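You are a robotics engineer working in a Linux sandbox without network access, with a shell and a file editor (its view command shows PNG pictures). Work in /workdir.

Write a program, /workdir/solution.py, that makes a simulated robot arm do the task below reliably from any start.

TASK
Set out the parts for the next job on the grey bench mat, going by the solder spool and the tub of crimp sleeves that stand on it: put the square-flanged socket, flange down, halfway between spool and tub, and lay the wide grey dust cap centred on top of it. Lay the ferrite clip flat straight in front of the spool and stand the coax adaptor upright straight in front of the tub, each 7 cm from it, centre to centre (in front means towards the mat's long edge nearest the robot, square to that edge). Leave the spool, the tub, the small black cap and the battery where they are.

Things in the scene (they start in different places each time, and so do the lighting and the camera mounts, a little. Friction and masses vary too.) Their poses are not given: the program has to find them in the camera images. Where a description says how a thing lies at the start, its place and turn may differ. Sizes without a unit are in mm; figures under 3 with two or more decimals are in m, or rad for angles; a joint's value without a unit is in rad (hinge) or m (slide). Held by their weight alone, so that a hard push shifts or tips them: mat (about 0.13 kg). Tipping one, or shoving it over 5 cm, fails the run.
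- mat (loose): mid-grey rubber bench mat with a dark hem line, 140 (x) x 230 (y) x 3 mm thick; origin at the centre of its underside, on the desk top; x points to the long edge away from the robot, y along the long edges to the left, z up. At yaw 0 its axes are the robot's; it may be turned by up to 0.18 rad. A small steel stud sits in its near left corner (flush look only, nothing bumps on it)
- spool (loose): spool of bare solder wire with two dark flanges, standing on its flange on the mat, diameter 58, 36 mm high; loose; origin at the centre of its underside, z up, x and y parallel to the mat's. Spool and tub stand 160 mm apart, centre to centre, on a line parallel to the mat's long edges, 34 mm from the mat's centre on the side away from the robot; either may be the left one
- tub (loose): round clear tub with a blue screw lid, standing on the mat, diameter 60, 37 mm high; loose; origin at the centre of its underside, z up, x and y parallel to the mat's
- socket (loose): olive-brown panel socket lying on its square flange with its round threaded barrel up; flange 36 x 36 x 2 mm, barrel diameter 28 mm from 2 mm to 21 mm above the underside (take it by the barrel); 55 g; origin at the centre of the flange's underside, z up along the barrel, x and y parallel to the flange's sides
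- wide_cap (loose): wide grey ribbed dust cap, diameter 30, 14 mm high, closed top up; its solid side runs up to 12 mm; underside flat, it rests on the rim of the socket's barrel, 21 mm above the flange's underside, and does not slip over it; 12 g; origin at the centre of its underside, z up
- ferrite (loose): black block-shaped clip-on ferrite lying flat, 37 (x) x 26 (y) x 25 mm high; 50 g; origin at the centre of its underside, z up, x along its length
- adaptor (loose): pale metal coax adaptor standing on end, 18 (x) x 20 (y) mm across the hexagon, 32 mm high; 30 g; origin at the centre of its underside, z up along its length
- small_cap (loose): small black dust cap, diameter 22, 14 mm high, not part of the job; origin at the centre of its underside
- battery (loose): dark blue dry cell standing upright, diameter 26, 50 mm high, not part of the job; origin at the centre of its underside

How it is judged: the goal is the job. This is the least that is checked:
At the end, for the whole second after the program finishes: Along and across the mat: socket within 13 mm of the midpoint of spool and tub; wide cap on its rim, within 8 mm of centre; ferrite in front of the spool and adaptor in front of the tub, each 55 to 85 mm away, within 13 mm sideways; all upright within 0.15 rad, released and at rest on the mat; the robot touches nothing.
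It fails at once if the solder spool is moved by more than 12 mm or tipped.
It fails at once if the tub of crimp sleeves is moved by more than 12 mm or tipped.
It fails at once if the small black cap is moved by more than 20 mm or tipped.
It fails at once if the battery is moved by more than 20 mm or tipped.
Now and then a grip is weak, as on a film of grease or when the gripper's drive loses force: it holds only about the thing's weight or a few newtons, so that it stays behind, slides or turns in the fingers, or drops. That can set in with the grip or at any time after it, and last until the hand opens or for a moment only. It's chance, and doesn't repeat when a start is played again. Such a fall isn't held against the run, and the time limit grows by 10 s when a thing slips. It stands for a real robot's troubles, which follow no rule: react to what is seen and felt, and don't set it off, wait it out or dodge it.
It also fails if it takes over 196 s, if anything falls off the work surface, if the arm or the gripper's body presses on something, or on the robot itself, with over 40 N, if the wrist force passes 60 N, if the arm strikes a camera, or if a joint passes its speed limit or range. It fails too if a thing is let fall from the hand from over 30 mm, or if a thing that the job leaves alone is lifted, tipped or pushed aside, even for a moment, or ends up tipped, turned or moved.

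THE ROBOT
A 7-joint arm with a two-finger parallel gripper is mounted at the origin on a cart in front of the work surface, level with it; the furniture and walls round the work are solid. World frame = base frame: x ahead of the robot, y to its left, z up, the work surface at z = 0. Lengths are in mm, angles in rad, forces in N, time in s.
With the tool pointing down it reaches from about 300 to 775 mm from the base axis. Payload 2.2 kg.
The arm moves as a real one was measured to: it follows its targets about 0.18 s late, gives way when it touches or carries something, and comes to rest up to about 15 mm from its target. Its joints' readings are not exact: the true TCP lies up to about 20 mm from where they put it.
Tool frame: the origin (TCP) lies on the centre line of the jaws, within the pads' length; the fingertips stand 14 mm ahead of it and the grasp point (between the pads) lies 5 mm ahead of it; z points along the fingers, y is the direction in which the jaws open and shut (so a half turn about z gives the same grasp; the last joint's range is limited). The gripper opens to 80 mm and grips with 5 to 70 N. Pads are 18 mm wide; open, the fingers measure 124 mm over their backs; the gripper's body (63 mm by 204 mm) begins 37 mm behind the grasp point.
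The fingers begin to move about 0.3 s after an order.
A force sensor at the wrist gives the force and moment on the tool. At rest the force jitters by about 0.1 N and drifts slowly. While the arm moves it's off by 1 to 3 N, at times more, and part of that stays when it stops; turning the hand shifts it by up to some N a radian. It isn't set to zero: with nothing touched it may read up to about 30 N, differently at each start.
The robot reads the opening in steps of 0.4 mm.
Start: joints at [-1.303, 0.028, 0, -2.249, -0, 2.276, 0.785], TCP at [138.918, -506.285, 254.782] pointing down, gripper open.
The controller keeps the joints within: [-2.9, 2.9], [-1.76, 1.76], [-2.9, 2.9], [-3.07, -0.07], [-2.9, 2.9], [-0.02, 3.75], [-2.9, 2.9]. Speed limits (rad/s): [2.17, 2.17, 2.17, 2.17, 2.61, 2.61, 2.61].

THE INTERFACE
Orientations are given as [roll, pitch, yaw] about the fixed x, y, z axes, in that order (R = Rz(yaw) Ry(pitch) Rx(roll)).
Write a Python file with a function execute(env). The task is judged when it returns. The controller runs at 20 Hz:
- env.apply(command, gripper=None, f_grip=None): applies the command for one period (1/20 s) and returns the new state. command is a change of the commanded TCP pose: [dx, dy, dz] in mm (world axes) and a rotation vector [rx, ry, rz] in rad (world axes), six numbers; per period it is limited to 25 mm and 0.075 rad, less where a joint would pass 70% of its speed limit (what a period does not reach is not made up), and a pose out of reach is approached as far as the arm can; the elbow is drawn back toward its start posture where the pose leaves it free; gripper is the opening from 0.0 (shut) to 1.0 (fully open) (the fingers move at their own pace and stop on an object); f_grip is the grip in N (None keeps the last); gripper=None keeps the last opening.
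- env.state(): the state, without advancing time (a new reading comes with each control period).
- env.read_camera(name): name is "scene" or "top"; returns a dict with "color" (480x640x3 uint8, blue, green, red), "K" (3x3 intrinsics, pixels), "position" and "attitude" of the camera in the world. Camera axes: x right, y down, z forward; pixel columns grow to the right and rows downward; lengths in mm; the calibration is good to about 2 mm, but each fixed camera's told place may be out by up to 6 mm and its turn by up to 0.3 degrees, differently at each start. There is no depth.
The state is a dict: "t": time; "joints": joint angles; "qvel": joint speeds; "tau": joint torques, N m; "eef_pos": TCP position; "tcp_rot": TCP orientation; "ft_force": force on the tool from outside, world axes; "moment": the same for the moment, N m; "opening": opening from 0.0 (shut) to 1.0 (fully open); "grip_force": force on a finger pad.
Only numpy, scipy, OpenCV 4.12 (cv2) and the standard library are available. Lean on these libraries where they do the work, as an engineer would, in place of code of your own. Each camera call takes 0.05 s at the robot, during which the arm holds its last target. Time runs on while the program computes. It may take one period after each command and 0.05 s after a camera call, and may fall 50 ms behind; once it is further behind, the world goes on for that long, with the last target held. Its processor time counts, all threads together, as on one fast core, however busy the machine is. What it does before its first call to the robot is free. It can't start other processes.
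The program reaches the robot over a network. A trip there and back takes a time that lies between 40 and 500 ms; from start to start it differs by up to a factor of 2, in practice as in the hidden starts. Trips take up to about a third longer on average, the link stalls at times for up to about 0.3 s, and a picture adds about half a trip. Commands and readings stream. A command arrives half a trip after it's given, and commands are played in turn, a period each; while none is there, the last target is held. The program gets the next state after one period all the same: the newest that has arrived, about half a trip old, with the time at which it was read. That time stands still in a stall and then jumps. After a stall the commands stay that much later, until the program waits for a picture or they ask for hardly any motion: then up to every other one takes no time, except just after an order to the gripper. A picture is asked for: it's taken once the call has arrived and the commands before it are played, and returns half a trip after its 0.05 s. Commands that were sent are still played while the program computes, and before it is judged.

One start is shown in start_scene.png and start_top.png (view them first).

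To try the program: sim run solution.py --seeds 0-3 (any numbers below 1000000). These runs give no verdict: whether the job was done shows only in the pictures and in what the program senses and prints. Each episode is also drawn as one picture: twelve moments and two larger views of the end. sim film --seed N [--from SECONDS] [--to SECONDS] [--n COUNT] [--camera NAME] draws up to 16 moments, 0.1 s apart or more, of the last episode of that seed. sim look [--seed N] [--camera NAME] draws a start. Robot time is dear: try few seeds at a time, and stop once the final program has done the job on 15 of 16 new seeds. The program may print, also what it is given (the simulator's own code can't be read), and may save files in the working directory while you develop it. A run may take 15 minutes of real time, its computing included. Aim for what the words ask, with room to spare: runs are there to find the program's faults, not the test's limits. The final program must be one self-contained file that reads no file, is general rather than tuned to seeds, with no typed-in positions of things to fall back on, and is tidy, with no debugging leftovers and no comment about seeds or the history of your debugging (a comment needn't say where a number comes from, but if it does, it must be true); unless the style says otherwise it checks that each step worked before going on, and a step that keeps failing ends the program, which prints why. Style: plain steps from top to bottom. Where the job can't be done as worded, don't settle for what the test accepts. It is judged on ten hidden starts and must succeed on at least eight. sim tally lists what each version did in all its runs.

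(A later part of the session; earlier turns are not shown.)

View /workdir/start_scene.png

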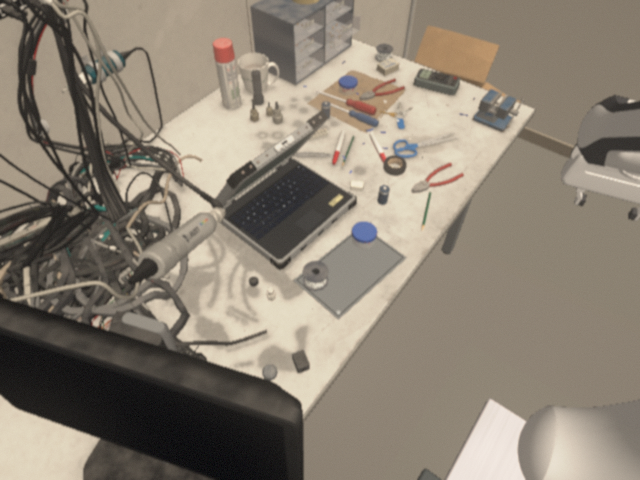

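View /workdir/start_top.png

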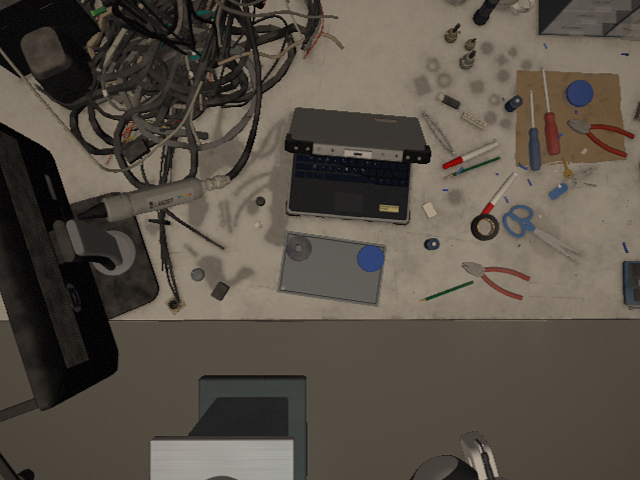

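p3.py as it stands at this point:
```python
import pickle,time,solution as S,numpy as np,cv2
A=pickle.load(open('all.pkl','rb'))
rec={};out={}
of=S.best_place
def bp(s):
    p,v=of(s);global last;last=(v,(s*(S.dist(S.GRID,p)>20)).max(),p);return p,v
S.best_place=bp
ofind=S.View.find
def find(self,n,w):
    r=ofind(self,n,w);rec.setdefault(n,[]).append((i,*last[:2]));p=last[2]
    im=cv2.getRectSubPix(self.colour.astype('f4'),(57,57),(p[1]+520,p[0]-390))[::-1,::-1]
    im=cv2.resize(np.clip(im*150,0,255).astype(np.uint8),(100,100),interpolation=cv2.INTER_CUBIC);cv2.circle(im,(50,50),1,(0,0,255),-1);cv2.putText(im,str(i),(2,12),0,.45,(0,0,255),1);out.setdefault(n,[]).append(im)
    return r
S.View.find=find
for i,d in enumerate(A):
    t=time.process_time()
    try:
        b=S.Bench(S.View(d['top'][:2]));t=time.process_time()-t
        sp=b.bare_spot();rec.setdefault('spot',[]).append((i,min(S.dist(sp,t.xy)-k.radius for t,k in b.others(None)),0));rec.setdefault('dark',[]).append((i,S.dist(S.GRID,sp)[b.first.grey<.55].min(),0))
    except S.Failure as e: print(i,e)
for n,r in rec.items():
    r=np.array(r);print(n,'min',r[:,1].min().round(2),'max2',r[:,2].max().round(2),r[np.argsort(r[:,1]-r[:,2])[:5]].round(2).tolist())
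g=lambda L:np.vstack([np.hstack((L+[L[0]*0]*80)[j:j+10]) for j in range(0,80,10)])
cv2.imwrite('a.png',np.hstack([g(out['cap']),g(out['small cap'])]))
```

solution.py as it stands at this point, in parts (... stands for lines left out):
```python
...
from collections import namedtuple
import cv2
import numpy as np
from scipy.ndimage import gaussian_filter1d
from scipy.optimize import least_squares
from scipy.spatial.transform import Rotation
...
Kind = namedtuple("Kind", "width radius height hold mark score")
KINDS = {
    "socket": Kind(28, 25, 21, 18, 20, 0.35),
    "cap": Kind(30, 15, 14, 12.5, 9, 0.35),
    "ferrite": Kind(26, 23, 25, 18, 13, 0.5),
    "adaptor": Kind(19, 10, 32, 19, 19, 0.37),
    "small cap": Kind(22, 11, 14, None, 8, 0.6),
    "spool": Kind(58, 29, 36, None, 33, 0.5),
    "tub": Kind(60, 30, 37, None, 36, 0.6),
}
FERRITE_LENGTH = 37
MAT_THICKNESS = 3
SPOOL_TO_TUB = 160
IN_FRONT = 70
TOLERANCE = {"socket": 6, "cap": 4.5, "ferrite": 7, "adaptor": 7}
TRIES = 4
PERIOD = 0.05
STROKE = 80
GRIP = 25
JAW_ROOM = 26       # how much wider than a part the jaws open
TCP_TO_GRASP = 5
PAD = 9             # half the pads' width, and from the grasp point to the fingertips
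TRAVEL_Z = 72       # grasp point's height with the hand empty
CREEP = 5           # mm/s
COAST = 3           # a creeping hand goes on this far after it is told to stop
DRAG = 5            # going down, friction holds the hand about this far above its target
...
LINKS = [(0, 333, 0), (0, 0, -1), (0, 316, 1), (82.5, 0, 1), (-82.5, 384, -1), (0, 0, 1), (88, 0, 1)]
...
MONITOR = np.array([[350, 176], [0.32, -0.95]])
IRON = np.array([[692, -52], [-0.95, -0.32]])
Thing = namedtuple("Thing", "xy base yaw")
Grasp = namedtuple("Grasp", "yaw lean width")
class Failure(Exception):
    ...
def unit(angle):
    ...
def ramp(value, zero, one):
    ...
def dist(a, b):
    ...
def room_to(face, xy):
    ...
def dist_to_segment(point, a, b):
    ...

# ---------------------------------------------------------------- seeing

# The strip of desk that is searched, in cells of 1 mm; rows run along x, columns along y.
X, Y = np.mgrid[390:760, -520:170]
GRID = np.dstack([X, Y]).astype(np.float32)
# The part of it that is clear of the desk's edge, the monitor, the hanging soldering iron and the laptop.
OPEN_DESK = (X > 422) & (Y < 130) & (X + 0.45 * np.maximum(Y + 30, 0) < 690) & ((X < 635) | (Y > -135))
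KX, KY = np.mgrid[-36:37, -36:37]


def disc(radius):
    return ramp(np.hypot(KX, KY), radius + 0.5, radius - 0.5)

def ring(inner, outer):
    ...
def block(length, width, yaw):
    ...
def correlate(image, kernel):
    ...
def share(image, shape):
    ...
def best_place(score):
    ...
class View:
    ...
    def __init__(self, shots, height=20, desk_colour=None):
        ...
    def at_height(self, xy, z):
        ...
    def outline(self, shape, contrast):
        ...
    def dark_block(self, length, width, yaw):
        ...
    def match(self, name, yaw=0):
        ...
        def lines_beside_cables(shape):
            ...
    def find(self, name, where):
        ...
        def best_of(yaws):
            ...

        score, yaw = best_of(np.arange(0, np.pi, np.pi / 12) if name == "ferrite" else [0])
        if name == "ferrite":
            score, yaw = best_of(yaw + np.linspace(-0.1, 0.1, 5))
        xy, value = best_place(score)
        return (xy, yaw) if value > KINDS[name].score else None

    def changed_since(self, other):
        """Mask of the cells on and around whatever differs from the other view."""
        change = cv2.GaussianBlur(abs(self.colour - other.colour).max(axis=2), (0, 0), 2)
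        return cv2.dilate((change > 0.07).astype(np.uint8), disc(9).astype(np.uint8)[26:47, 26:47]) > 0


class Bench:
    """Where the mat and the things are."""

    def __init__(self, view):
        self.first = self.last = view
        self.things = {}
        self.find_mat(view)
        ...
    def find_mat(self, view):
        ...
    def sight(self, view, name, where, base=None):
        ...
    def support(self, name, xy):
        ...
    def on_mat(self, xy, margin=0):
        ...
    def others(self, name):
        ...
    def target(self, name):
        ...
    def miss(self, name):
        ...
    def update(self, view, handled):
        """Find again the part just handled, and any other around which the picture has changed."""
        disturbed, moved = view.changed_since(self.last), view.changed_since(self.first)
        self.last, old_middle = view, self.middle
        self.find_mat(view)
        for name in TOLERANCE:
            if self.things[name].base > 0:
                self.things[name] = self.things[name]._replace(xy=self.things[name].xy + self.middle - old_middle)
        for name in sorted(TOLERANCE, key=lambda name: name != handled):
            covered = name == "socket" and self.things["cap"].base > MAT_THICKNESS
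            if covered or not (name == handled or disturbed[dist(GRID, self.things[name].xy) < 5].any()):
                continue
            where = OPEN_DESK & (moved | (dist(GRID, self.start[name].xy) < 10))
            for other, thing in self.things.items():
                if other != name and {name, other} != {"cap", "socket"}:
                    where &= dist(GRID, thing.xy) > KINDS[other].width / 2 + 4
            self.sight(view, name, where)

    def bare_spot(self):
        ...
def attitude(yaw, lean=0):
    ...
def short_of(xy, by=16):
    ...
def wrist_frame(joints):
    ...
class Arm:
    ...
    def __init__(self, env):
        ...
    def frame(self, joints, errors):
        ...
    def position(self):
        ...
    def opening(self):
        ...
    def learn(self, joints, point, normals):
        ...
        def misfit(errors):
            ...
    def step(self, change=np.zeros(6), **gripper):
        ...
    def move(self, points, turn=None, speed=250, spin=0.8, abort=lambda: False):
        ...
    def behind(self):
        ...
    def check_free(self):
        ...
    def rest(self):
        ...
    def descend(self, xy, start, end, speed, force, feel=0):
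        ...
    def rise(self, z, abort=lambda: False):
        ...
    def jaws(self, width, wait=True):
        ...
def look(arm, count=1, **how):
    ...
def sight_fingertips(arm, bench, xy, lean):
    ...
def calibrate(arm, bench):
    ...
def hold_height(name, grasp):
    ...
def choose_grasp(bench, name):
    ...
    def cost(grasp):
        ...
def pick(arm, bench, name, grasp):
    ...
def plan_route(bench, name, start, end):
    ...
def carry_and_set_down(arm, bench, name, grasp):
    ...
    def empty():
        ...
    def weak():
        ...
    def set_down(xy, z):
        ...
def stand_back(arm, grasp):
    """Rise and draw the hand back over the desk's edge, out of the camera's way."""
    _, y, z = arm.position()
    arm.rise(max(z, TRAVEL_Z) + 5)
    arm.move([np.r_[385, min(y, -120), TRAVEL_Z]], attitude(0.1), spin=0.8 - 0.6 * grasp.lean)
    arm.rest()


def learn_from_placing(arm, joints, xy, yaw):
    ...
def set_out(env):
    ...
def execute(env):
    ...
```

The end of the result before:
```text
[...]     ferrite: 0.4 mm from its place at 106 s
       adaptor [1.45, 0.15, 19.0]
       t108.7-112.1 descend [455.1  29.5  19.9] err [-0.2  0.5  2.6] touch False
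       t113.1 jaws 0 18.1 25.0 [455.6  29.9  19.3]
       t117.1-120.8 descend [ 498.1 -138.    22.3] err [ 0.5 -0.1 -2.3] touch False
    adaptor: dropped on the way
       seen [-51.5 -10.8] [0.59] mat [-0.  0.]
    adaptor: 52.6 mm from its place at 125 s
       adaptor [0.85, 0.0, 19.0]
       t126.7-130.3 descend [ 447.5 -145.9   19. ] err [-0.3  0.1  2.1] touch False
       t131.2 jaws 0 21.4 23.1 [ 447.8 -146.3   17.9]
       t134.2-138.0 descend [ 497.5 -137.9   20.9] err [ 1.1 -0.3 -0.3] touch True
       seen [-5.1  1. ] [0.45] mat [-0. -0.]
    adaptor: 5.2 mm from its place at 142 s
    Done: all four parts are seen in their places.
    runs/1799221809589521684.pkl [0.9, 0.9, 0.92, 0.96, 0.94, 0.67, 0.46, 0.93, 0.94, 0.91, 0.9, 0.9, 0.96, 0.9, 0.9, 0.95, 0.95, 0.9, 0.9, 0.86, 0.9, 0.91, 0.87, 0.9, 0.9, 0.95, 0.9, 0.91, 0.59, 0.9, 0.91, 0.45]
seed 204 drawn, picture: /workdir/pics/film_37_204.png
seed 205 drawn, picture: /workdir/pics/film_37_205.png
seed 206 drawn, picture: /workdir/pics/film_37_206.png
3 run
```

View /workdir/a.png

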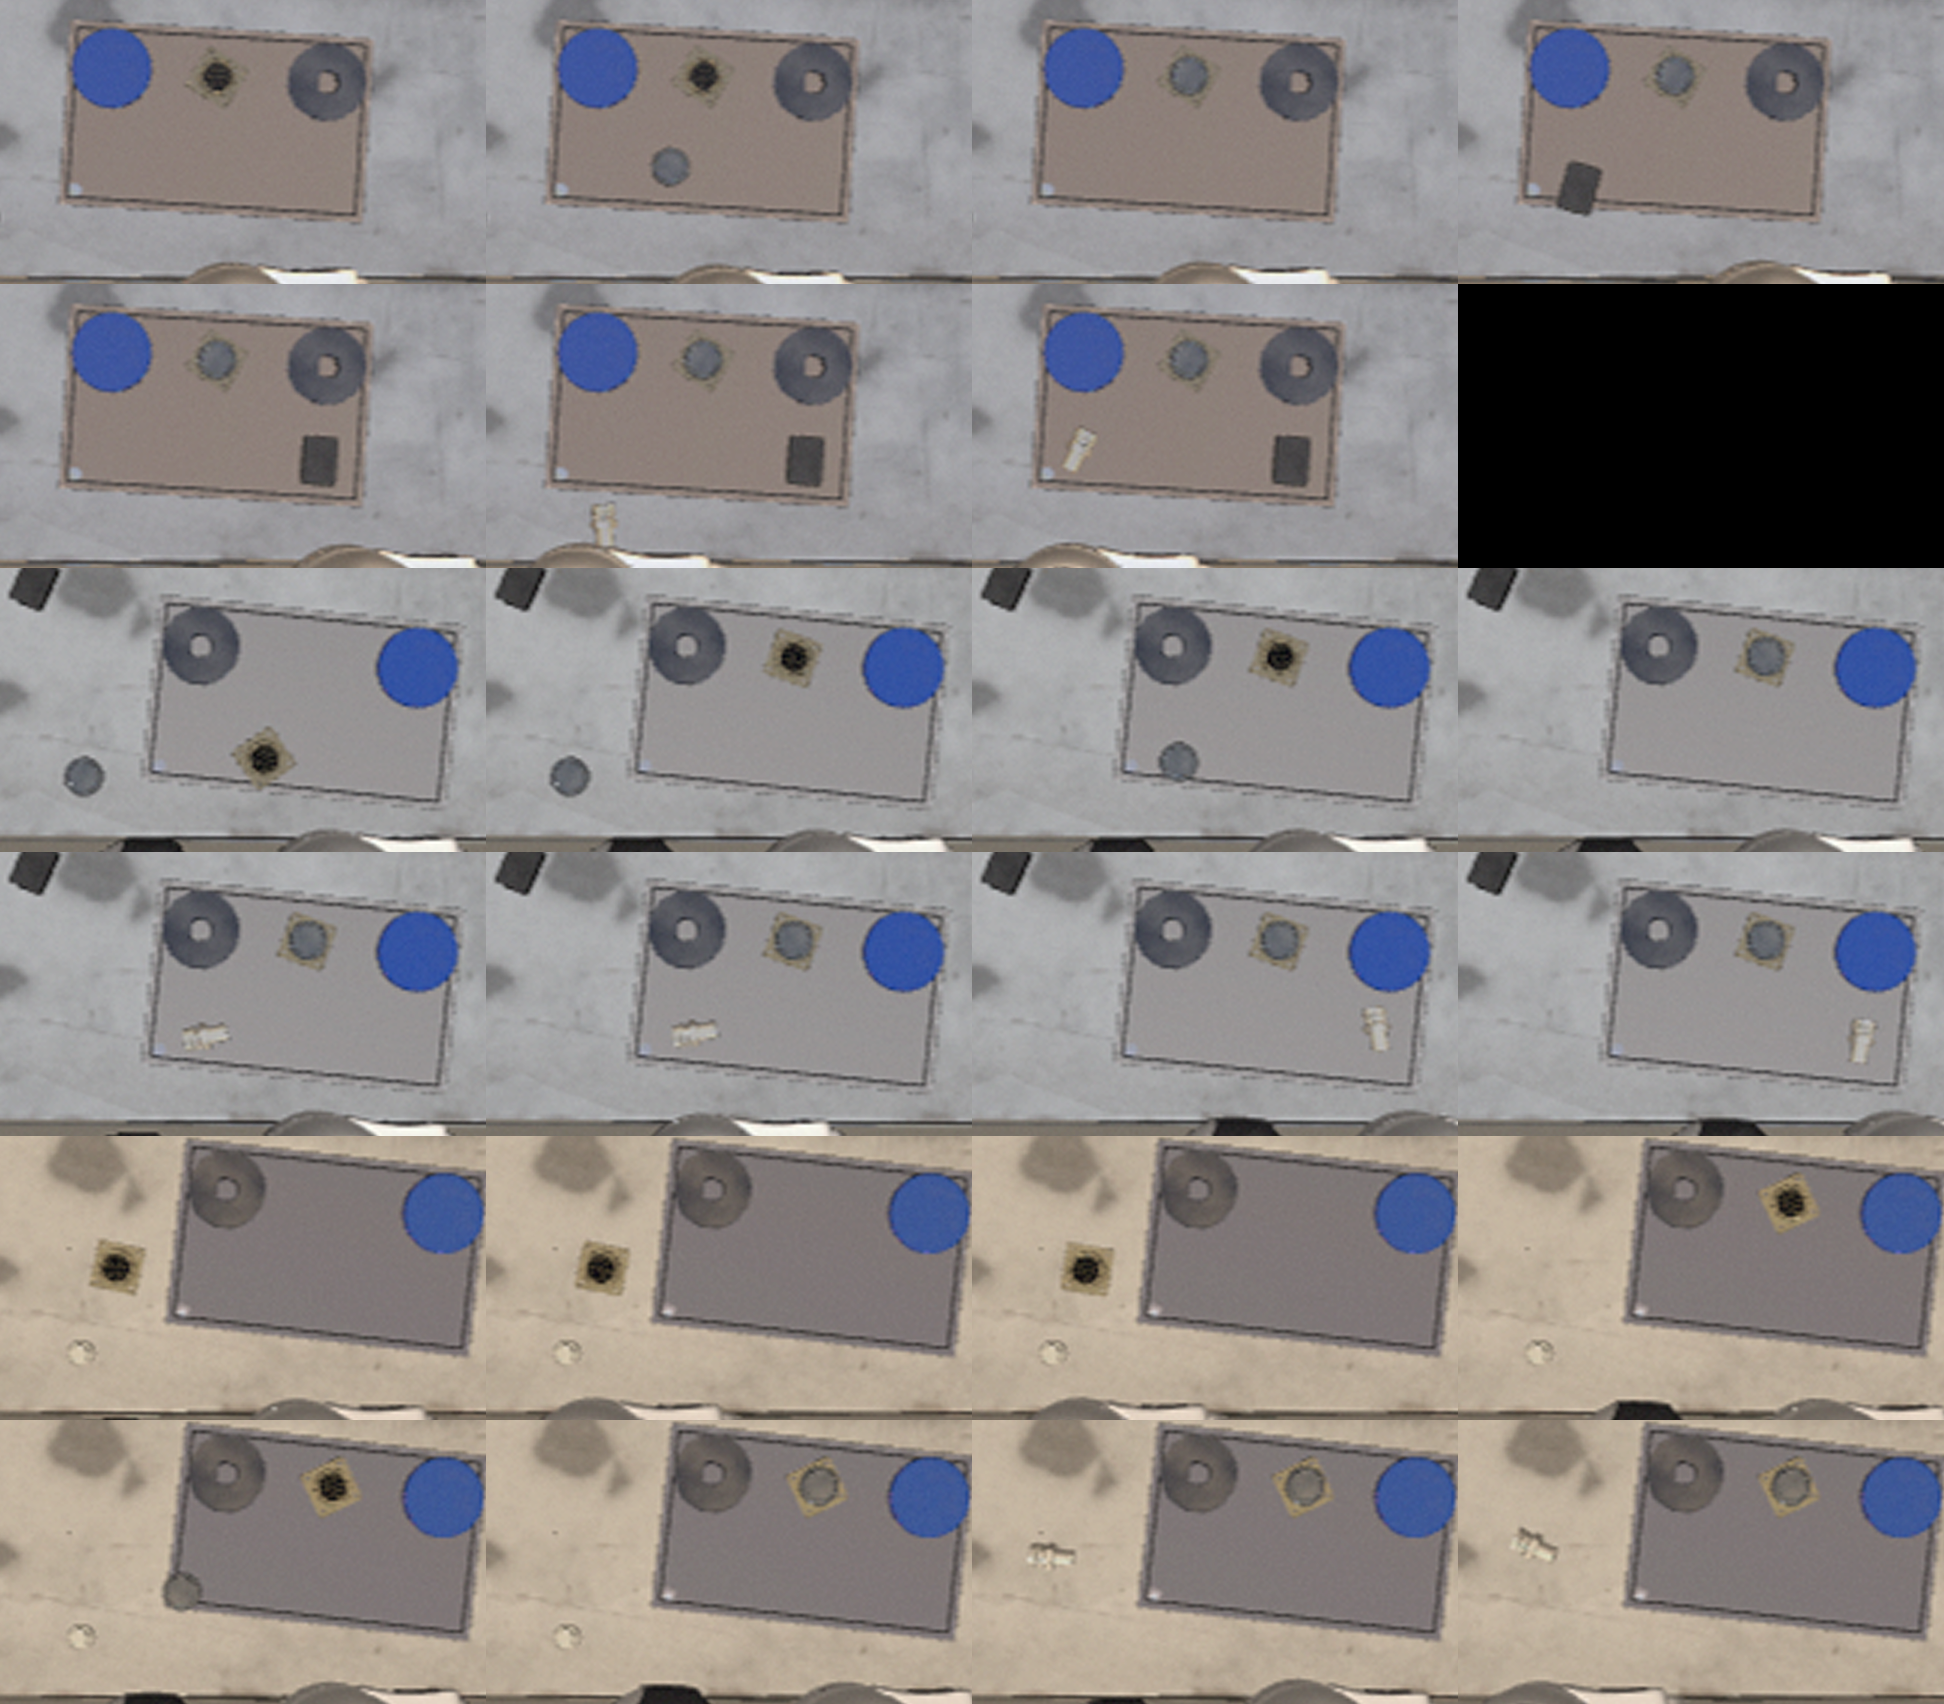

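```bash
cd /workdir; python3 - <<'E'
s=open('solution.py').read()
def rep(a,b):
    global s
    assert s.count(a)==1,a
    s=s.replace(a,b)
def between(a,b,new):
    global s
    i=s.index(a);j=s.index(b,i);s=s[:i]+new+s[j:]
between("    def changed_since","class Bench",'''    def changed_since(self, other, margin=0):
        """Mask of the cells that differ from the other view, and of those within `margin` of them."""
        change = cv2.GaussianBlur(abs(self.colour - other.colour).max(axis=2), (0, 0), 1.5)
        return cv2.distanceTransform((change < 0.07).astype(np.uint8), cv2.DIST_L2, 3) <= margin


''')
rep("disturbed, moved = view.changed_since(self.last), view.changed_since(self.first)","fresh, moved = view.changed_since(self.last), view.changed_since(self.first, margin=9)")
rep("disturbed[dist(GRID, self.things[name].xy) < 5].any()","fresh[dist(GRID, was) < KINDS[name].width / 2].mean() > 0.15")
rep("            covered = name ==","            was = self.things[name].xy\n            covered = name ==")
rep('''            self.sight(view, name, where)
''','''            reach = dist(GRID, self.sight(view, name, where))
            # Lying down, the adaptor matches nearly as well, but it sticks out beyond its footprint.
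            if name == "adaptor" and fresh[(reach > 15) & (reach < 22) & (dist(GRID, was) > 17)].sum() > 20:
                raise Failure("the adaptor has fallen over, and this program cannot stand it up")
''')
rep("0.45 * np.maximum(Y + 30, 0) < 690","0.45 * np.maximum(Y + 30, 0) < 702")
rep("np.r_[385, min","np.r_[370, min")
rep("TRIES = 4","TRIES = 5")
open('solution.py','w').write(s)
E
cat > p5.py <<'E'
import pickle,glob,numpy as np,solution as S
for f in sorted(glob.glob('runs/*'))+sorted(glob.glob('old/*'))[-15:]:
    _,sh=pickle.load(open(f,'rb'));b=S.Bench(S.View(sh[:2]));out=[]
    for s in sh[5:]:
        v=S.View([s],desk_colour=b.first.desk_colour);fr=v.changed_since(b.last);was=b.things['adaptor'].xy
        fracs={n:fr[S.dist(S.GRID,b.things[n].xy)<S.KINDS[n].width/2].mean() for n in S.TOLERANCE}
        h=max(('cap','ferrite','adaptor','socket'),key=lambda n:fracs[n]*(n!='socket' or b.things['cap'].base<4 and b.miss('socket')>6))
        try: b.update(v,h);m=''
        except S.Failure as e: m=str(e)[:26]
        if h=='adaptor' or m:
            r=S.dist(S.GRID,b.things['adaptor'].xy);out.append((h,round(fracs[h],2).item(),int(fr[(r>15)&(r<22)&(S.dist(S.GRID,was)>17)].sum()),m))
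    print(f[-12:],out,{n:round(float(b.miss(n)),1) for n in S.TOLERANCE})
E
python3 p5.py; python3 p3.py | head -8
```

```text
89521684.pkl [('adaptor', 0.99, 137, 'the adaptor has fallen ove'), ('adaptor', 1.0, 97, 'the adaptor has fallen ove')] {'socket': 0.7, 'cap': 1.3, 'ferrite': 0.3, 'adaptor': 5.2}
56927288.pkl [('adaptor', 0.74, 91, 'the adaptor has fallen ove'), ('adaptor', 0.79, 0, ''), ('adaptor', 0.85, 101, 'the adaptor has fallen ove'), ('adaptor', 0.79, 134, 'the adaptor has fallen ove')] {'socket': 0.3, 'cap': 0.6, 'ferrite': 166.6, 'adaptor': 7.0}
47953422.pkl [('adaptor', 0.67, 132, 'the adaptor has fallen ove'), ('adaptor', 0.71, 28, 'the adaptor has fallen ove'), ('adaptor', 0.95, 89, 'the adaptor has fallen ove')] {'socket': 1.2, 'cap': 0.7, 'ferrite': 0.5, 'adaptor': 2.3}
31191340.pkl [] {'socket': 7.2, 'cap': 254.8, 'ferrite': 127.8, 'adaptor': 382.5}
20641407.pkl [('adaptor', 0.78, 0, ''), ('adaptor', 0.61, 0, '')] {'socket': 3.1, 'cap': 2.6, 'ferrite': 5.5, 'adaptor': 3.7}
93168662.pkl [('adaptor', 0.82, 0, ''), ('adaptor', 0.92, 91, 'the adaptor has fallen ove')] {'socket': 4.5, 'cap': 4.8, 'ferrite': 131.7, 'adaptor': 2.8}
79346618.pkl [('adaptor', 0.92, 0, '')] {'socket': 0.5, 'cap': 2.3, 'ferrite': 5.2, 'adaptor': 3.7}
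10422931.pkl [('adaptor', 0.93, 0, '')] {'socket': 1.6, 'cap': 2.0, 'ferrite': 2.9, 'adaptor': 2.5}
24915572.pkl [('adaptor', 1.0, 0, '')] {'socket': 1.6, 'cap': 1.8, 'ferrite': 2.6, 'adaptor': 4.6}
40703415.pkl [('adaptor', 0.78, 0, '')] {'socket': 2.0, 'cap': 4.3, 'ferrite': 4.3, 'adaptor': 0.6}
72703965.pkl [('adaptor', 0.97, 0, '')] {'socket': 0.2, 'cap': 1.0, 'ferrite': 3.2, 'adaptor': 2.5}
97582053.pkl [('adaptor', 0.97, 0, '')] {'socket': 1.5, 'cap': 0.8, 'ferrite': 0.7, 'adaptor': 4.9}
83485945.pkl [('adaptor', 0.88, 0, '')] {'socket': 0.5, 'cap': 0.8, 'ferrite': 2.2, 'adaptor': 1.2}
80612252.pkl [('adaptor', 0.77, 0, ''), ('ferrite', 1.0, 232, 'the adaptor has fallen ove')] {'socket': 0.6, 'cap': 0.5, 'ferrite': 1.6, 'adaptor': 3.8}
22456362.pkl [('adaptor', 0.82, 0, '')] {'socket': 0.6, 'cap': 0.8, 'ferrite': 0.8, 'adaptor': 0.7}
74460916.pkl [('adaptor', 0.84, 0, '')] {'socket': 2.3, 'cap': 0.9, 'ferrite': 1.6, 'adaptor': 2.3}
84383755.pkl [('adaptor', 0.85, 0, '')] {'socket': 0.8, 'cap': 1.7, 'ferrite': 0.4, 'adaptor': 1.3}
96801635.pkl [('adaptor', 0.76, 0, '')] {'socket': 0.9, 'cap': 0.9, 'ferrite': 2.7, 'adaptor': 3.5}
0 the adaptor is not to be seen standing upright
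tub min 0.88 max2 0.23 [[79.0, 0.88, 0.22], [35.0, 0.88, 0.21], [32.0, 0.9, 0.22], [25.0, 0.9, 0.22], [26.0, 0.9, 0.22]]
spool min 0.71 max2 0.36 [[31.0, 0.78, 0.3], [42.0, 0.79, 0.29], [56.0, 0.86, 0.36], [0.0, 0.8, 0.28], [61.0, 0.71, 0.19]]
ferrite min 0.64 max2 0.32 [[68.0, 0.7, 0.32], [53.0, 0.64, 0.17], [39.0, 0.84, 0.28], [26.0, 0.74, 0.17], [2.0, 0.78, 0.2]]
socket min 0.79 max2 0.32 [[17.0, 0.95, 0.32], [30.0, 0.96, 0.32], [10.0, 0.94, 0.27], [6.0, 0.94, 0.27], [7.0, 0.79, 0.12]]
cap min 0.45 max2 0.37 [[44.0, 0.45, 0.27], [6.0, 0.76, 0.3], [33.0, 0.74, 0.26], [77.0, 0.76, 0.27], [4.0, 0.74, 0.22]]
adaptor min 0.36 max2 0.35 [[0.0, 0.36, 0.27], [33.0, 0.54, 0.35], [41.0, 0.48, 0.29], [32.0, 0.48, 0.27], [75.0, 0.49, 0.28]]
small cap min 0.44 max2 0.53 [[17.0, 0.47, 0.45], [39.0, 0.44, 0.36], [9.0, 0.46, 0.38], [36.0, 0.46, 0.38], [35.0, 0.76, 0.45]]
```

```bash
cd /workdir; python3 - <<'E'
s=open('solution.py').read()
def rep(a,b):
    global s
    assert s.count(a)==1,a
    s=s.replace(a,b)
rep('''        for name in TOLERANCE:
            if self.things[name].base > 0:
                self.things[name] = self.things[name]._replace(xy=self.things[name].xy + self.middle - old_middle)
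''','''        mat_shift = self.middle - old_middle
        for name in TOLERANCE:
            if self.things[name].base > 0:
                self.things[name] = self.things[name]._replace(xy=self.things[name].xy + mat_shift)
''')
rep('''            if name == "adaptor" and fresh[(reach > 15) & (reach < 22) & (dist(GRID, was) > 17)].sum() > 20:
''','''            sticks_out = fresh[(reach > 15) & (reach < 22) & (dist(GRID, was) > 17)].sum() > 35
            if name == "adaptor" and sticks_out and np.hypot(*mat_shift) < 0.7:
''')
open('solution.py','w').write(s)
E
cat solution.py; awk 'length>120' solution.py | wc -l
```

```text
"""Set out socket, dust cap, ferrite and adaptor on the bench mat.

1. Find the spool, the tub and the parts in the top camera.
2. Fit the errors of the joint readings: show that camera the fingertips in three postures and touch the desk.
3. For each part: pick it, carry it round spool and tub, lower it until it is felt to land,
   stand back and look. A part that is not in its place is taken again from where it is seen.

Lengths are in mm, angles in rad, forces in N. Places are as the top camera sees them.
"""
from collections import namedtuple

import cv2
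import numpy as np
from scipy.ndimage import gaussian_filter1d
from scipy.optimize import least_squares
from scipy.spatial.transform import Rotation

cv2.setNumThreads(1)

# width: across the jaws; radius: of the footprint; hold: height of the grasp point;
# mark: height of what the camera finds it by; score: least match that counts as seen.
Kind = namedtuple("Kind", "width radius height hold mark score")
KINDS = {
    "socket": Kind(28, 25, 21, 18, 20, 0.35),
    "cap": Kind(30, 15, 14, 12.5, 9, 0.35),
    "ferrite": Kind(26, 23, 25, 18, 13, 0.5),
    "adaptor": Kind(19, 10, 32, 19, 19, 0.37),
    "small cap": Kind(22, 11, 14, None, 8, 0.6),
    "spool": Kind(58, 29, 36, None, 33, 0.5),
    "tub": Kind(60, 30, 37, None, 36, 0.6),
}
FERRITE_LENGTH = 37
MAT_THICKNESS = 3
SPOOL_TO_TUB = 160
IN_FRONT = 70
TOLERANCE = {"socket": 6, "cap": 4.5, "ferrite": 7, "adaptor": 7}
TRIES = 5

PERIOD = 0.05
STROKE = 80
GRIP = 25
JAW_ROOM = 26       # how much wider than a part the jaws open
TCP_TO_GRASP = 5
PAD = 9             # half the pads' width, and from the grasp point to the fingertips
TRAVEL_Z = 72       # grasp point's height with the hand empty
CREEP = 5           # mm/s
COAST = 3           # a creeping hand goes on this far after it is told to stop
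DRAG = 5            # going down, friction holds the hand about this far above its target
# The arm's links as modified Denavit-Hartenberg rows: a, d, alpha in quarter turns.
LINKS = [(0, 333, 0), (0, 0, -1), (0, 316, 1), (82.5, 0, 1), (-82.5, 384, -1), (0, 0, 1), (88, 0, 1)]
# Fixed furniture that the arm keeps away from, each as a point of its face and the direction away from it.
MONITOR = np.array([[350, 176], [0.32, -0.95]])
IRON = np.array([[692, -52], [-0.95, -0.32]])

Thing = namedtuple("Thing", "xy base yaw")
Grasp = namedtuple("Grasp", "yaw lean width")


class Failure(Exception):
    """The job cannot go on."""


def unit(angle):
    return np.array([np.cos(angle), np.sin(angle)])


def ramp(value, zero, one):
    return np.clip((value - zero) / (one - zero), 0, 1)


def dist(a, b):
    return np.linalg.norm(a - b, axis=-1)


def room_to(face, xy):
    return (xy - face[0]) @ face[1]


def dist_to_segment(point, a, b):
    along = np.clip((point - a) @ (b - a) / max((b - a) @ (b - a), 1e-9), 0, 1)
    return dist(point, a + along * (b - a))


# ---------------------------------------------------------------- seeing

# The strip of desk that is searched, in cells of 1 mm; rows run along x, columns along y.
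X, Y = np.mgrid[390:760, -520:170]
GRID = np.dstack([X, Y]).astype(np.float32)
# The part of it that is clear of the desk's edge, the monitor, the hanging soldering iron and the laptop.
OPEN_DESK = (X > 422) & (Y < 130) & (X + 0.45 * np.maximum(Y + 30, 0) < 702) & ((X < 635) | (Y > -135))
KX, KY = np.mgrid[-36:37, -36:37]


def disc(radius):
    return ramp(np.hypot(KX, KY), radius + 0.5, radius - 0.5)


def ring(inner, outer):
    return disc(outer) - disc(inner)


def block(length, width, yaw):
    along, across = KX * np.cos(yaw) + KY * np.sin(yaw), KY * np.cos(yaw) - KX * np.sin(yaw)
    return np.clip((length + 1) / 2 - abs(along), 0, 1) * np.clip((width + 1) / 2 - abs(across), 0, 1)


def correlate(image, kernel):
    """Slide a centred kernel, less its empty border, over the image."""
    edge = min(np.argwhere(kernel).min(), np.argwhere(kernel[::-1, ::-1]).min())
    inner = slice(edge, len(kernel) - edge)
    return cv2.filter2D(image.astype(np.float32), -1, kernel[inner, inner])


def share(image, shape):
    """Mean of the image under the shape, for every place of the shape."""
    return correlate(image, shape / shape.sum())


def best_place(score):
    """Where the score is highest, to a fraction of a cell, and that score."""
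    cell = np.unravel_index(score.argmax(), score.shape)
    weight = np.maximum(score - 0.85 * score[cell], 0) * (dist(GRID, GRID[cell]) < 4) + 1e-12 * (score == score[cell])
    return np.tensordot(weight, GRID, 2) / weight.sum(), score[cell]


class View:
    """A picture from the top camera, redrawn on GRID at one height, relative to the desk's colour."""

    def __init__(self, shots, height=20, desk_colour=None):
        self.eye, self.height = np.array(shots[0]["position"]), height
        to_camera = Rotation.from_euler("xyz", shots[0]["attitude"]).as_matrix().T
        cell_to_ray = np.c_[[0, 1, 0], [1, 0, 0], np.r_[GRID[0, 0], height] - self.eye]
        picture = np.mean([shot["color"] for shot in shots], axis=0, dtype=np.float32)
        picture = cv2.warpPerspective(picture, shots[0]["K"] @ to_camera @ cell_to_ray, X.shape[::-1],
                                      flags=cv2.INTER_CUBIC | cv2.WARP_INVERSE_MAP)
        self.desk_colour = np.median(picture[OPEN_DESK & (Y > -150)], axis=0) if desk_colour is None else desk_colour
        self.colour = cv2.max(picture, 1) / self.desk_colour
        self.grey = self.colour.mean(axis=2)
        blue, green, red = cv2.split(cv2.GaussianBlur(self.colour, (0, 0), 1))
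        self.blue = np.log(2 * blue / (green + red))
        self.dark = ramp(self.grey, 0.62, 0.5)
        self.slope = np.gradient(cv2.GaussianBlur(self.grey, (0, 0), 0.8))
        brush = cv2.getStructuringElement(cv2.MORPH_ELLIPSE, (7, 7))
        self.lines = ramp(cv2.morphologyEx(self.grey, cv2.MORPH_BLACKHAT, brush), 0.02, 0.1)

    def at_height(self, xy, z):
        """The place at height z that is drawn at xy."""
        return self.eye[:2] + (xy - self.eye[:2]) * (self.eye[2] - z) / (self.eye[2] - self.height)

    def outline(self, shape, contrast):
        """How much of the shape's outline has an edge under it, darker inside (-1 to 1)."""
        size = np.maximum(np.hypot(*self.slope), contrast)
        normal = np.gradient(-shape)
        return sum(correlate(s / size, n) for s, n in zip(self.slope, normal)) / np.hypot(*normal).sum()

    def dark_block(self, length, width, yaw):
        return self.outline(block(length, width, yaw), 0.05) * share(self.dark, block(length - 3, width - 3, yaw)) ** 2

    def match(self, name, yaw=0):
        """How well each cell passes for the centre of the named thing standing upright."""
        if name == "tub":
            lid = ramp(self.blue, 0.3, 0.6)
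            return share(lid, disc(30.5)) - share(lid, ring(31, 35))
        if name == "spool":
            return self.outline(disc(29.5), 0.02)
        if name == "ferrite":
            return self.dark_block(37.5, 28, yaw)
        if name == "small cap":
            return self.outline(disc(11), 0.05) * share(self.dark, disc(10)) * (1 - share(self.dark, ring(14, 18)))
        if name == "socket":
            core = self.outline(disc(10), 0.04) * ramp(share(self.grey, disc(8)), 0.7, 0.55)
            flange = ramp(self.grey, 1.0, 0.88) * ramp(self.grey, 0.3, 0.45)
            olive_or_threaded = np.maximum(ramp(self.blue, -0.04, -0.15), self.lines)
            return core * ramp(share(flange * olive_or_threaded, ring(13, 18)), 0.05, 0.45)
        cable = cv2.dilate(ramp(self.grey, 0.5, 0.42), np.ones((4, 4)))

        def lines_beside_cables(shape):
            return share(self.lines * (1 - cable), shape) / np.maximum(share(1 - cable, shape), 0.4)

        if name == "cap":
            top = ramp(self.grey, 0.4, 0.55) * ramp(self.grey, 1.0, 0.9)
            rim_or_tint = share(self.lines, ring(12, 15)) + share(top * ramp(self.blue, 0.03, 0.12), disc(13))
            return self.outline(disc(15), 0.04) * ramp(share(top, disc(13)), 0, 0.5) * ramp(rim_or_tint, 0, 0.6)
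        rim = lines_beside_cables(ring(6, 11)) - lines_beside_cables(ring(14, 19))
        pale_top = np.maximum(-self.outline(disc(7), 0.04), 0)
        return (rim + 0.5 * pale_top) * ramp(share(self.grey, disc(6)), 0.75, 0.95)

    def find(self, name, where):
        """Drawn place and yaw of the named thing within the mask `where`, or None."""
        def best_of(yaws):
            scores = [self.match(name, yaw) * where for yaw in yaws]
            index = np.argmax([score.max() for score in scores])
            return scores[index], yaws[index]

        score, yaw = best_of(np.arange(0, np.pi, np.pi / 12) if name == "ferrite" else [0])
        if name == "ferrite":
            score, yaw = best_of(yaw + np.linspace(-0.1, 0.1, 5))
        xy, value = best_place(score)
        return (xy, yaw) if value > KINDS[name].score else None

    def changed_since(self, other, margin=0):
        """Mask of the cells that differ from the other view, and of those within `margin` of them."""
        change = cv2.GaussianBlur(abs(self.colour - other.colour).max(axis=2), (0, 0), 1.5)
        return cv2.distanceTransform((change < 0.07).astype(np.uint8), cv2.DIST_L2, 3) <= margin


class Bench:
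    """Where the mat and the things are."""

    def __init__(self, view):
        self.first = self.last = view
        self.things = {}
        self.find_mat(view)
        unclaimed = ~self.on_mat(GRID, margin=8) & ((GRID - self.middle) @ self.left > 90)
        for name in ("ferrite", "socket", "cap", "adaptor"):
            unclaimed &= dist(GRID, self.sight(view, name, unclaimed & OPEN_DESK, 0)) > 30
        small_cap = view.find("small cap", unclaimed)
        if small_cap:
            self.things["small cap"] = Thing(view.at_height(small_cap[0], KINDS["small cap"].mark), 0, 0)
        self.start = dict(self.things)

    def find_mat(self, view):
        """The mat's place and axes follow from the spool and the tub."""
        tub = self.sight(view, "tub", OPEN_DESK, MAT_THICKNESS)
        beside_tub = (abs(dist(GRID, tub) - SPOOL_TO_TUB) < 8) & (abs(X - tub[0]) < 40)
        self.sight(view, "spool", beside_tub, MAT_THICKNESS)
        spool, tub = self.things["spool"].xy, self.things["tub"].xy
        self.middle = (spool + tub) / 2
        self.left = (spool - tub) / dist(spool, tub) * np.sign(spool[1] - tub[1])
        self.back = np.array([self.left[1], -self.left[0]])
        self.yaw = np.arctan2(self.back[1], self.back[0])

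    def sight(self, view, name, where, base=None):
        """Note the thing's place from the view; return where it is drawn there."""
        found = view.find(name, where)
        if not found:
            raise Failure(f"the {name} is not to be seen standing upright")
        drawn, yaw = found
        if base is None:
            base = self.support(name, view.at_height(drawn, KINDS[name].mark))
        self.things[name] = Thing(view.at_height(drawn, base + KINDS[name].mark), base, yaw)
        return drawn

    def support(self, name, xy):
        """Height of what the named part would stand on at xy."""
        socket = self.things["socket"]
        if name == "cap" and dist(xy, socket.xy) < 15:
            return socket.base + KINDS["socket"].height
        return MAT_THICKNESS if self.on_mat(xy) else 0

    def on_mat(self, xy, margin=0):
        from_centre = xy - (self.middle - 34 * self.back)
        return (abs(from_centre @ self.back) < 70 + margin) & (abs(from_centre @ self.left) < 115 + margin)

    def others(self, name):
        return [(thing, KINDS[other]) for other, thing in self.things.items() if other != name]

    def target(self, name):
        if name == "socket":
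            return self.middle
        if name == "cap":
            return self.things["socket"].xy
        return self.things["spool" if name == "ferrite" else "tub"].xy - IN_FRONT * self.back

    def miss(self, name):
        return dist(self.things[name].xy, self.target(name))

    def update(self, view, handled):
        """Find again the part just handled, and any other around which the picture has changed."""
        fresh, moved = view.changed_since(self.last), view.changed_since(self.first, margin=9)
        self.last, old_middle = view, self.middle
        self.find_mat(view)
        mat_shift = self.middle - old_middle
        for name in TOLERANCE:
            if self.things[name].base > 0:
                self.things[name] = self.things[name]._replace(xy=self.things[name].xy + mat_shift)
        for name in sorted(TOLERANCE, key=lambda name: name != handled):
            was = self.things[name].xy
            covered = name == "socket" and self.things["cap"].base > MAT_THICKNESS
            if covered or not (name == handled or fresh[dist(GRID, was) < KINDS[name].width / 2].mean() > 0.15):
                continue
            where = OPEN_DESK & (moved | (dist(GRID, self.start[name].xy) < 10))
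            for other, thing in self.things.items():
                if other != name and {name, other} != {"cap", "socket"}:
                    where &= dist(GRID, thing.xy) > KINDS[other].width / 2 + 4
            reach = dist(GRID, self.sight(view, name, where))
            # Lying down, the adaptor matches nearly as well, but it sticks out beyond its footprint.
            sticks_out = fresh[(reach > 15) & (reach < 22) & (dist(GRID, was) > 17)].sum() > 35
            if name == "adaptor" and sticks_out and np.hypot(*mat_shift) < 0.7:
                raise Failure("the adaptor has fallen over, and this program cannot stand it up")

    def bare_spot(self):
        """A spot of bare desk among the parts, clear of them and of anything dark."""
        room = cv2.distanceTransform((self.first.grey > 0.55).astype(np.uint8), cv2.DIST_L2, 5)
        for thing, kind in self.others(None):
            room = np.minimum(room, dist(GRID, thing.xy) - kind.radius)
        room = np.minimum(room, 45) - 0.03 * dist(GRID, self.things["cap"].xy)
        room[(X < 460) | (X > 590) | (Y > 20) | ((GRID - self.middle) @ self.left < 150)] = -np.inf
        return GRID[np.unravel_index(room.argmax(), room.shape)].astype(float)


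# ---------------------------------------------------------------- moving

def attitude(yaw, lean=0):
    """Hand pointing down, then tipped about the jaws' axis so that the wrist goes against `yaw`."""
    return Rotation.from_euler("xyz", [np.pi, -lean, yaw])


def short_of(xy, by=16):
    """A point nearer the robot. Coming outward from it turns the joints the way going down does, so none sticks."""
    return xy * (1 - by / np.hypot(*xy))


def wrist_frame(joints):
    frame = np.eye(4)
    for (a, d, quarters), angle in zip(LINKS, joints):
        (c, s), (ca, sa) = unit(angle), unit(quarters * np.pi / 2)
        frame = frame @ [[c, -s, 0, a], [s * ca, c * ca, -sa, -d * sa], [s * sa, c * sa, ca, d * ca], [0, 0, 0, 1]]
    return frame


class Arm:
    """Moves the grasp point. The arm sticks and lags, so fine moves steer by its corrected readings."""

    def __init__(self, env):
        self.env = env
        self.state = env.state()
        self.turn = Rotation.from_euler("xyz", self.state["tcp_rot"])
        self.ordered, self.ordered_turn = np.array(self.state["eef_pos"]), self.turn
        hand = np.eye(4)
        hand[:3, :3], hand[:3, 3] = self.turn.as_matrix(), self.ordered + self.turn.apply([0, 0, TCP_TO_GRASP])
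        self.wrist_to_grasp = np.linalg.solve(wrist_frame(self.state["joints"]), hand)
        self.errors = np.zeros(9)   # of the seven joint readings, and of the camera's place in x and y
        self.evidence = []

    def frame(self, joints, errors):
        frame = wrist_frame(joints + errors[:7]) @ self.wrist_to_grasp
        frame[:2, 3] += errors[7:]
        return frame

    def position(self):
        return self.frame(self.state["joints"], self.errors)[:3, 3]

    def opening(self):
        return self.state["opening"] * STROKE

    def learn(self, joints, point, normals):
        """At these joint readings the grasp point lay on the given planes through `point`: refit the errors."""
        self.evidence.append((joints, point, np.array(normals)))
        spread = np.r_[[0.02] * 7, 8, 8]

        def misfit(errors):
            return np.concatenate([n @ (self.frame(q, errors)[:3, 3] - p) for q, p, n in self.evidence] + [errors / spread])

        fit = least_squares(misfit, self.errors, x_scale=spread, max_nfev=4)
        if abs(fit.fun).max() > 4:
            raise Failure("the camera and the joint readings cannot be brought to agree")
        self.errors = fit.x

    def step(self, change=np.zeros(6), **gripper):
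        """One period; tell whether a new reading came."""
        self.ordered = self.ordered + change[:3]
        self.ordered_turn = Rotation.from_rotvec(change[3:]) * self.ordered_turn
        before, self.state = self.state["t"], self.env.apply(change, **gripper)
        return self.state["t"] > before

    def move(self, points, turn=None, speed=250, spin=0.8, abort=lambda: False):
        """Sweep through the points with rounded corners, unless `abort` cuts it short."""
        self.turn = self.turn if turn is None else turn
        misreading = self.position() - self.frame(self.state["joints"], np.zeros(9))[:3, 3]
        corners = np.vstack([self.ordered, np.array(points) - misreading - self.turn.apply([0, 0, TCP_TO_GRASP])])
        twist = (self.turn * self.ordered_turn.inv()).as_rotvec()
        run = np.r_[0, np.cumsum(dist(corners[1:], corners[:-1]) + 1e-6)]
        periods = int(max(run[-1] / speed, np.linalg.norm(twist) / spin) / PERIOD) + 2
        progress = np.pad(np.linspace(0, 1, periods), 4, "edge")
        path = np.c_[np.transpose([np.interp(progress * run[-1], run, c) for c in corners.T]), np.outer(progress, twist)]
        for change in np.diff(gaussian_filter1d(path, 2, axis=0, mode="nearest", truncate=2), axis=0):
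            self.step(change)
            if abort():
                break

    def behind(self):
        return dist(self.ordered[:2], self.state["eef_pos"][:2])

    def check_free(self):
        """The arm is soft: at rest or creeping, being far beside its target means that it leans on something."""
        if self.behind() > 35:
            raise Failure("the arm is held back by something")

    def rest(self):
        """Wait until the arm has caught up and stands still; return the upward force it reads then."""
        recent = []
        for period in range(50):
            if self.step():
                recent = recent[-2:] + [self.state]
            still = len(recent) == 3 and dist(recent[0]["eef_pos"], recent[2]["eef_pos"]) < 0.6
            if period >= 10 and still and self.behind() < 18:
                break
        self.check_free()
        return np.mean([state["ft_force"][2] for state in recent])

    def descend(self, xy, start, end, speed, force, feel=0):
        """From short_of(xy), drop to height `start`, steer down to `end` and feel `feel` further.

        Returns True if a touch stopped it.
        """
        self.move([np.r_[short_of(xy, -2), start]], speed=80)
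        free, pressed, lead, change = self.rest(), 0, 0, np.zeros(6)
        for _ in range(round(10 / PERIOD)):
            fresh, change = self.step(change), np.zeros(6)
            if not fresh:
                continue
            self.check_free()
            now = self.frame(self.state["joints"], self.errors)
            error = np.r_[np.r_[xy, end] - now[:3, 3], (self.turn * Rotation.from_matrix(now[:3, :3].T)).as_rotvec()]
            aside, above = np.hypot(*error[:2]), -error[2]
            lead = self.state["eef_pos"][2] - self.ordered[2]
            pressed = pressed + 1 if self.state["ft_force"][2] - free > force else 0
            down = above + feel < COAST
            if pressed == 2 or (down and aside < 3.5):
                break
            # Creep while off to the side, and once the target leads the hand by enough to bring it there.
            rate = 0 if down else CREEP + speed * ramp(aside, 6, 3) * (above - lead + DRAG > COAST)
            change = 1.2 * PERIOD * error
            change[2] = -rate * PERIOD
        if pressed == 2 or feel:
            self.step(np.array([0, 0, np.clip(lead + 2, 0, 20), 0, 0, 0]))     # stop pressing
        return pressed == 2

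    def rise(self, z, abort=lambda: False):
        """Go straight up, first taking off the outward pull that would make the hand swerve."""
        xy = self.position()[:2]
        outward = xy / np.hypot(*xy)
        self.step(np.r_[outward * np.clip((self.state["eef_pos"] - self.ordered)[:2] @ outward, -10, 0), 0, 0, 0, 0])
        self.move([np.r_[short_of(xy, 3), z]], speed=90, abort=abort)

    def jaws(self, width, wait=True):
        """Order an opening and wait for the fingers to stop; return the joint readings from when they set off."""
        before, joints = self.opening(), self.state["joints"]
        self.step(gripper=width / STROKE, f_grip=GRIP)
        history = []
        for _ in range(50 if wait and abs(width - before) > 2 else 0):
            if self.step():
                history.append(self.opening())
            if abs(self.opening() - before) < 2:
                joints = self.state["joints"]
            elif len(history) > 3 and np.ptp(history[-4:]) < 0.5:
                break
        return joints


# ---------------------------------------------------------------- steps of the job

def look(arm, count=1, **how):
    view = View([arm.env.read_camera("top") for _ in range(count)], **how)
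    arm.step()
    return view


def sight_fingertips(arm, bench, xy, lean):
    """Lean the shut hand sideways over xy, so that the camera sees its black pads, and learn from where they are."""
    for swing, more in ((1.55, 1), (1.35, 1.1), (1.8, 1.1)):
        yaw = np.arctan2(xy[1], xy[0]) + swing
        arm.move([np.r_[xy, 90]], attitude(yaw, lean * more))
        arm.rest()
        view = look(arm, height=90, desk_colour=bench.first.desk_colour)
        drawn, score = best_place(view.dark_block(22, 15, yaw) * (dist(GRID, arm.position()[:2]) < 35))
        if score > 0.7:
            ray = np.r_[drawn, view.height] - view.eye
            arm.learn(arm.state["joints"], view.eye, np.c_[np.eye(2), -ray[:2] / ray[2]])
            return
    raise Failure("the camera does not find the fingertips")


def calibrate(arm, bench):
    over_mat, spot = bench.middle - 50 * bench.back, bench.bare_spot()
    arm.jaws(0, wait=False)
    sight_fingertips(arm, bench, over_mat, -0.8)
    sight_fingertips(arm, bench, over_mat, 0.85)
    sight_fingertips(arm, bench, spot, 1.1)
    arm.move([np.r_[short_of(spot), TRAVEL_Z]], attitude(np.pi / 2))
    if not arm.descend(spot, PAD + 20, PAD - 30, speed=9, force=3):
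        raise Failure("the fingertips do not find the desk")
    arm.learn(arm.state["joints"], np.array([0, 0, PAD]), [[0, 0, 1]])
    arm.rise(TRAVEL_Z)


def hold_height(name, grasp):
    return KINDS[name].hold + 0.7 * PAD * np.sin(grasp.lean)


def choose_grasp(bench, name):
    """The turn and lean of the hand that keep best clear of the other things and of the furniture."""
    part = bench.things[name]
    if name == "ferrite":
        ways = [(part.yaw, KINDS[name].width), (part.yaw + np.pi / 2, FERRITE_LENGTH)]
        ways = [((yaw + 0.5) % np.pi - 0.5, width) for yaw, width in ways]
    else:
        ways = [(yaw, KINDS[name].width) for yaw in np.arange(-0.5, 2.6, 0.15)]
    neighbours = [(other, kind) for other, kind in bench.others(name) if 15 < dist(other.xy, part.xy) < 170]

    def cost(grasp):
        jaw_axis, back = unit(grasp.yaw + np.pi / 2), -np.sin(grasp.lean) * unit(grasp.yaw)
        wrist = part.xy + 210 * back
        # The forearm bulges out to the left of the wrist, and further when the hand leans.
        forearm_room = room_to(MONITOR, wrist) - (158 if grasp.lean else 140)
        body_room = room_to(MONITOR, part.xy) - 102 * abs(jaw_axis @ MONITOR[1])
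        total = 3 * max(0, 42 - forearm_room) + max(0, 55 - body_room) + 0.5 * max(0, 85 - room_to(IRON, wrist))
        total += 30 * grasp.lean + 2 * abs(grasp.yaw - 0.8) + 0.3 * grasp.width

        fingers, body = jaw_axis * ((grasp.width + JAW_ROOM) / 2 + 10), jaw_axis * 80
        body_xy = part.xy + 37 * back
        body_z = part.base + hold_height(name, grasp) + 37 * np.cos(grasp.lean) - 32 * np.sin(grasp.lean)
        for other, kind in neighbours:
            total += 3 * max(0, kind.radius + 24 - dist_to_segment(other.xy, part.xy - fingers, part.xy + fingers))
            under_body = kind.radius + 38 - dist_to_segment(other.xy, body_xy - body, body_xy + body)
            total += 2 * max(0, under_body) * ramp(body_z - other.base - kind.height, 14, 0)
        return total

    return min((Grasp(yaw, lean, width) for yaw, width in ways for lean in np.arange(0, 0.61, 0.05)), key=cost)


def pick(arm, bench, name, grasp):
    """Close the jaws on the part; return whether they hold something of its width."""
    part = bench.things[name]
    z = part.base + hold_height(name, grasp)
    arm.jaws(grasp.width + JAW_ROOM, wait=False)
    arm.move([np.r_[short_of(part.xy), TRAVEL_Z]], attitude(grasp.yaw, grasp.lean))
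    arm.descend(part.xy, part.base + KINDS[name].height + 18, z, speed=20, force=5)
    if arm.position()[2] > z + 6:
        print(f"{name}: the fingers do not get down beside it")
        return False
    arm.jaws(0)
    if abs(arm.opening() - grasp.width) > 4:
        print(f"{name}: the jaws stopped at {arm.opening():.0f} mm, not {grasp.width}")
        return False
    return True


def plan_route(bench, name, start, end):
    """A way along the front of the mat, and the height of the tallest thing the part must pass over on it."""
    lane = bench.middle - (IN_FRONT + 8) * bench.back
    route = [start]
    if (start - lane) @ bench.left > 150:
        route.append(lane + 150 * bench.left)
    elif dist(start, end) > 30 and (start - lane) @ bench.back > 30:
        route.append(lane + ((start - lane) @ bench.left) * bench.left)
    if dist(start, end) > 30:
        route.append(lane + ((end - lane) @ bench.left) * bench.left)
    route += [short_of(end), end]
    tallest = bench.support(name, end)
    for other, kind in bench.others(name):
        if min(dist_to_segment(other.xy, a, b) for a, b in zip(route, route[1:])) < kind.radius + 40:
            tallest = max(tallest, other.base + kind.height)
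    return route[1:-1], tallest


def carry_and_set_down(arm, bench, name, grasp):
    """Bring the held part to its place and lower it there; return the hand's yaw, or None if it did not get there."""
    def empty():
        return arm.opening() < 8

    def weak():
        return arm.state["grip_force"] < 0.7 * GRIP

    def set_down(xy, z):
        # Feel only a little beyond z: if the part slides in the fingers, their tips must not reach the mat.
        arm.descend(xy, min(z + 18, arm.position()[2]), z, speed=14, force=2, feel=5)

    start, start_z = arm.position()[:2], arm.position()[2]
    off_middle = (bench.things[name].xy - start) @ unit(grasp.yaw)
    # Between spool and tub the jaws open to front and back; in front of them, to the sides.
    yaw = bench.yaw + (np.pi / 2 if name in ("socket", "cap") else 0)
    # As it lands the hand slides outward a little.
    end = short_of(bench.target(name), 2) - off_middle * unit(yaw)
    route, tallest = plan_route(bench, name, start, end)
    hold = start_z - bench.things[name].base
    carry_z = tallest + 22 + hold

    arm.rise(carry_z + 3, abort=weak)
    arm.rest()
    if weak():
        print(f"{name}: the grip gave way on lifting")
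        if not empty():
            set_down(start, start_z)
        return None
    arm.move([np.r_[xy, carry_z] for xy in route], attitude(yaw, grasp.lean), speed=180, spin=0.8 - 0.6 * grasp.lean, abort=empty)
    if not empty():
        set_down(end, bench.support(name, end) + hold)
    if empty():
        print(f"{name}: dropped on the way")
        return None
    return yaw


def stand_back(arm, grasp):
    """Rise and draw the hand back over the desk's edge, out of the camera's way."""
    _, y, z = arm.position()
    arm.rise(max(z, TRAVEL_Z) + 5)
    arm.move([np.r_[370, min(y, -120), TRAVEL_Z]], attitude(0.1), spin=0.8 - 0.6 * grasp.lean)
    arm.rest()


def learn_from_placing(arm, joints, xy, yaw):
    """The jaws centre what they hold, so a part that stayed where it was let go shows where their middle was."""
    jaw_axis, part = np.r_[unit(yaw + np.pi / 2), 0], np.r_[xy, 0]
    if dist(arm.frame(joints, arm.errors)[:2, 3], xy) < 6:
        arm.learn(joints, part, [jaw_axis])


def set_out(env):
    arm = Arm(env)
    bench = Bench(look(arm, count=2))
    calibrate(arm, bench)

    # The far end of the mat's front is filled before the near one, so that nothing is carried over a set part.
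    front = sorted(("ferrite", "adaptor"), key=lambda name: bench.target(name)[1])
    tries = dict.fromkeys(["socket", "cap", *front], 0)
    while name := next((name for name in tries if bench.miss(name) > TOLERANCE[name]), None):
        if tries[name] == TRIES:
            raise Failure(f"the {name} is not in its place after {TRIES} tries")
        tries[name] += 1
        grasp = choose_grasp(bench, name)
        yaw = carry_and_set_down(arm, bench, name, grasp) if pick(arm, bench, name, grasp) else None
        release = arm.jaws(grasp.width + JAW_ROOM)
        stand_back(arm, grasp)
        bench.update(look(arm, desk_colour=bench.first.desk_colour), name)
        print(f"{name}: {bench.miss(name):.1f} mm from its place at {arm.state['t']:.0f} s")
        if yaw is not None:
            learn_from_placing(arm, release, bench.things[name].xy, yaw)


def execute(env):
    try:
        set_out(env)
        print("Done: all four parts are seen in their places.")
    except Failure as why:
        print(f"Stopped: {why}.")
3
```

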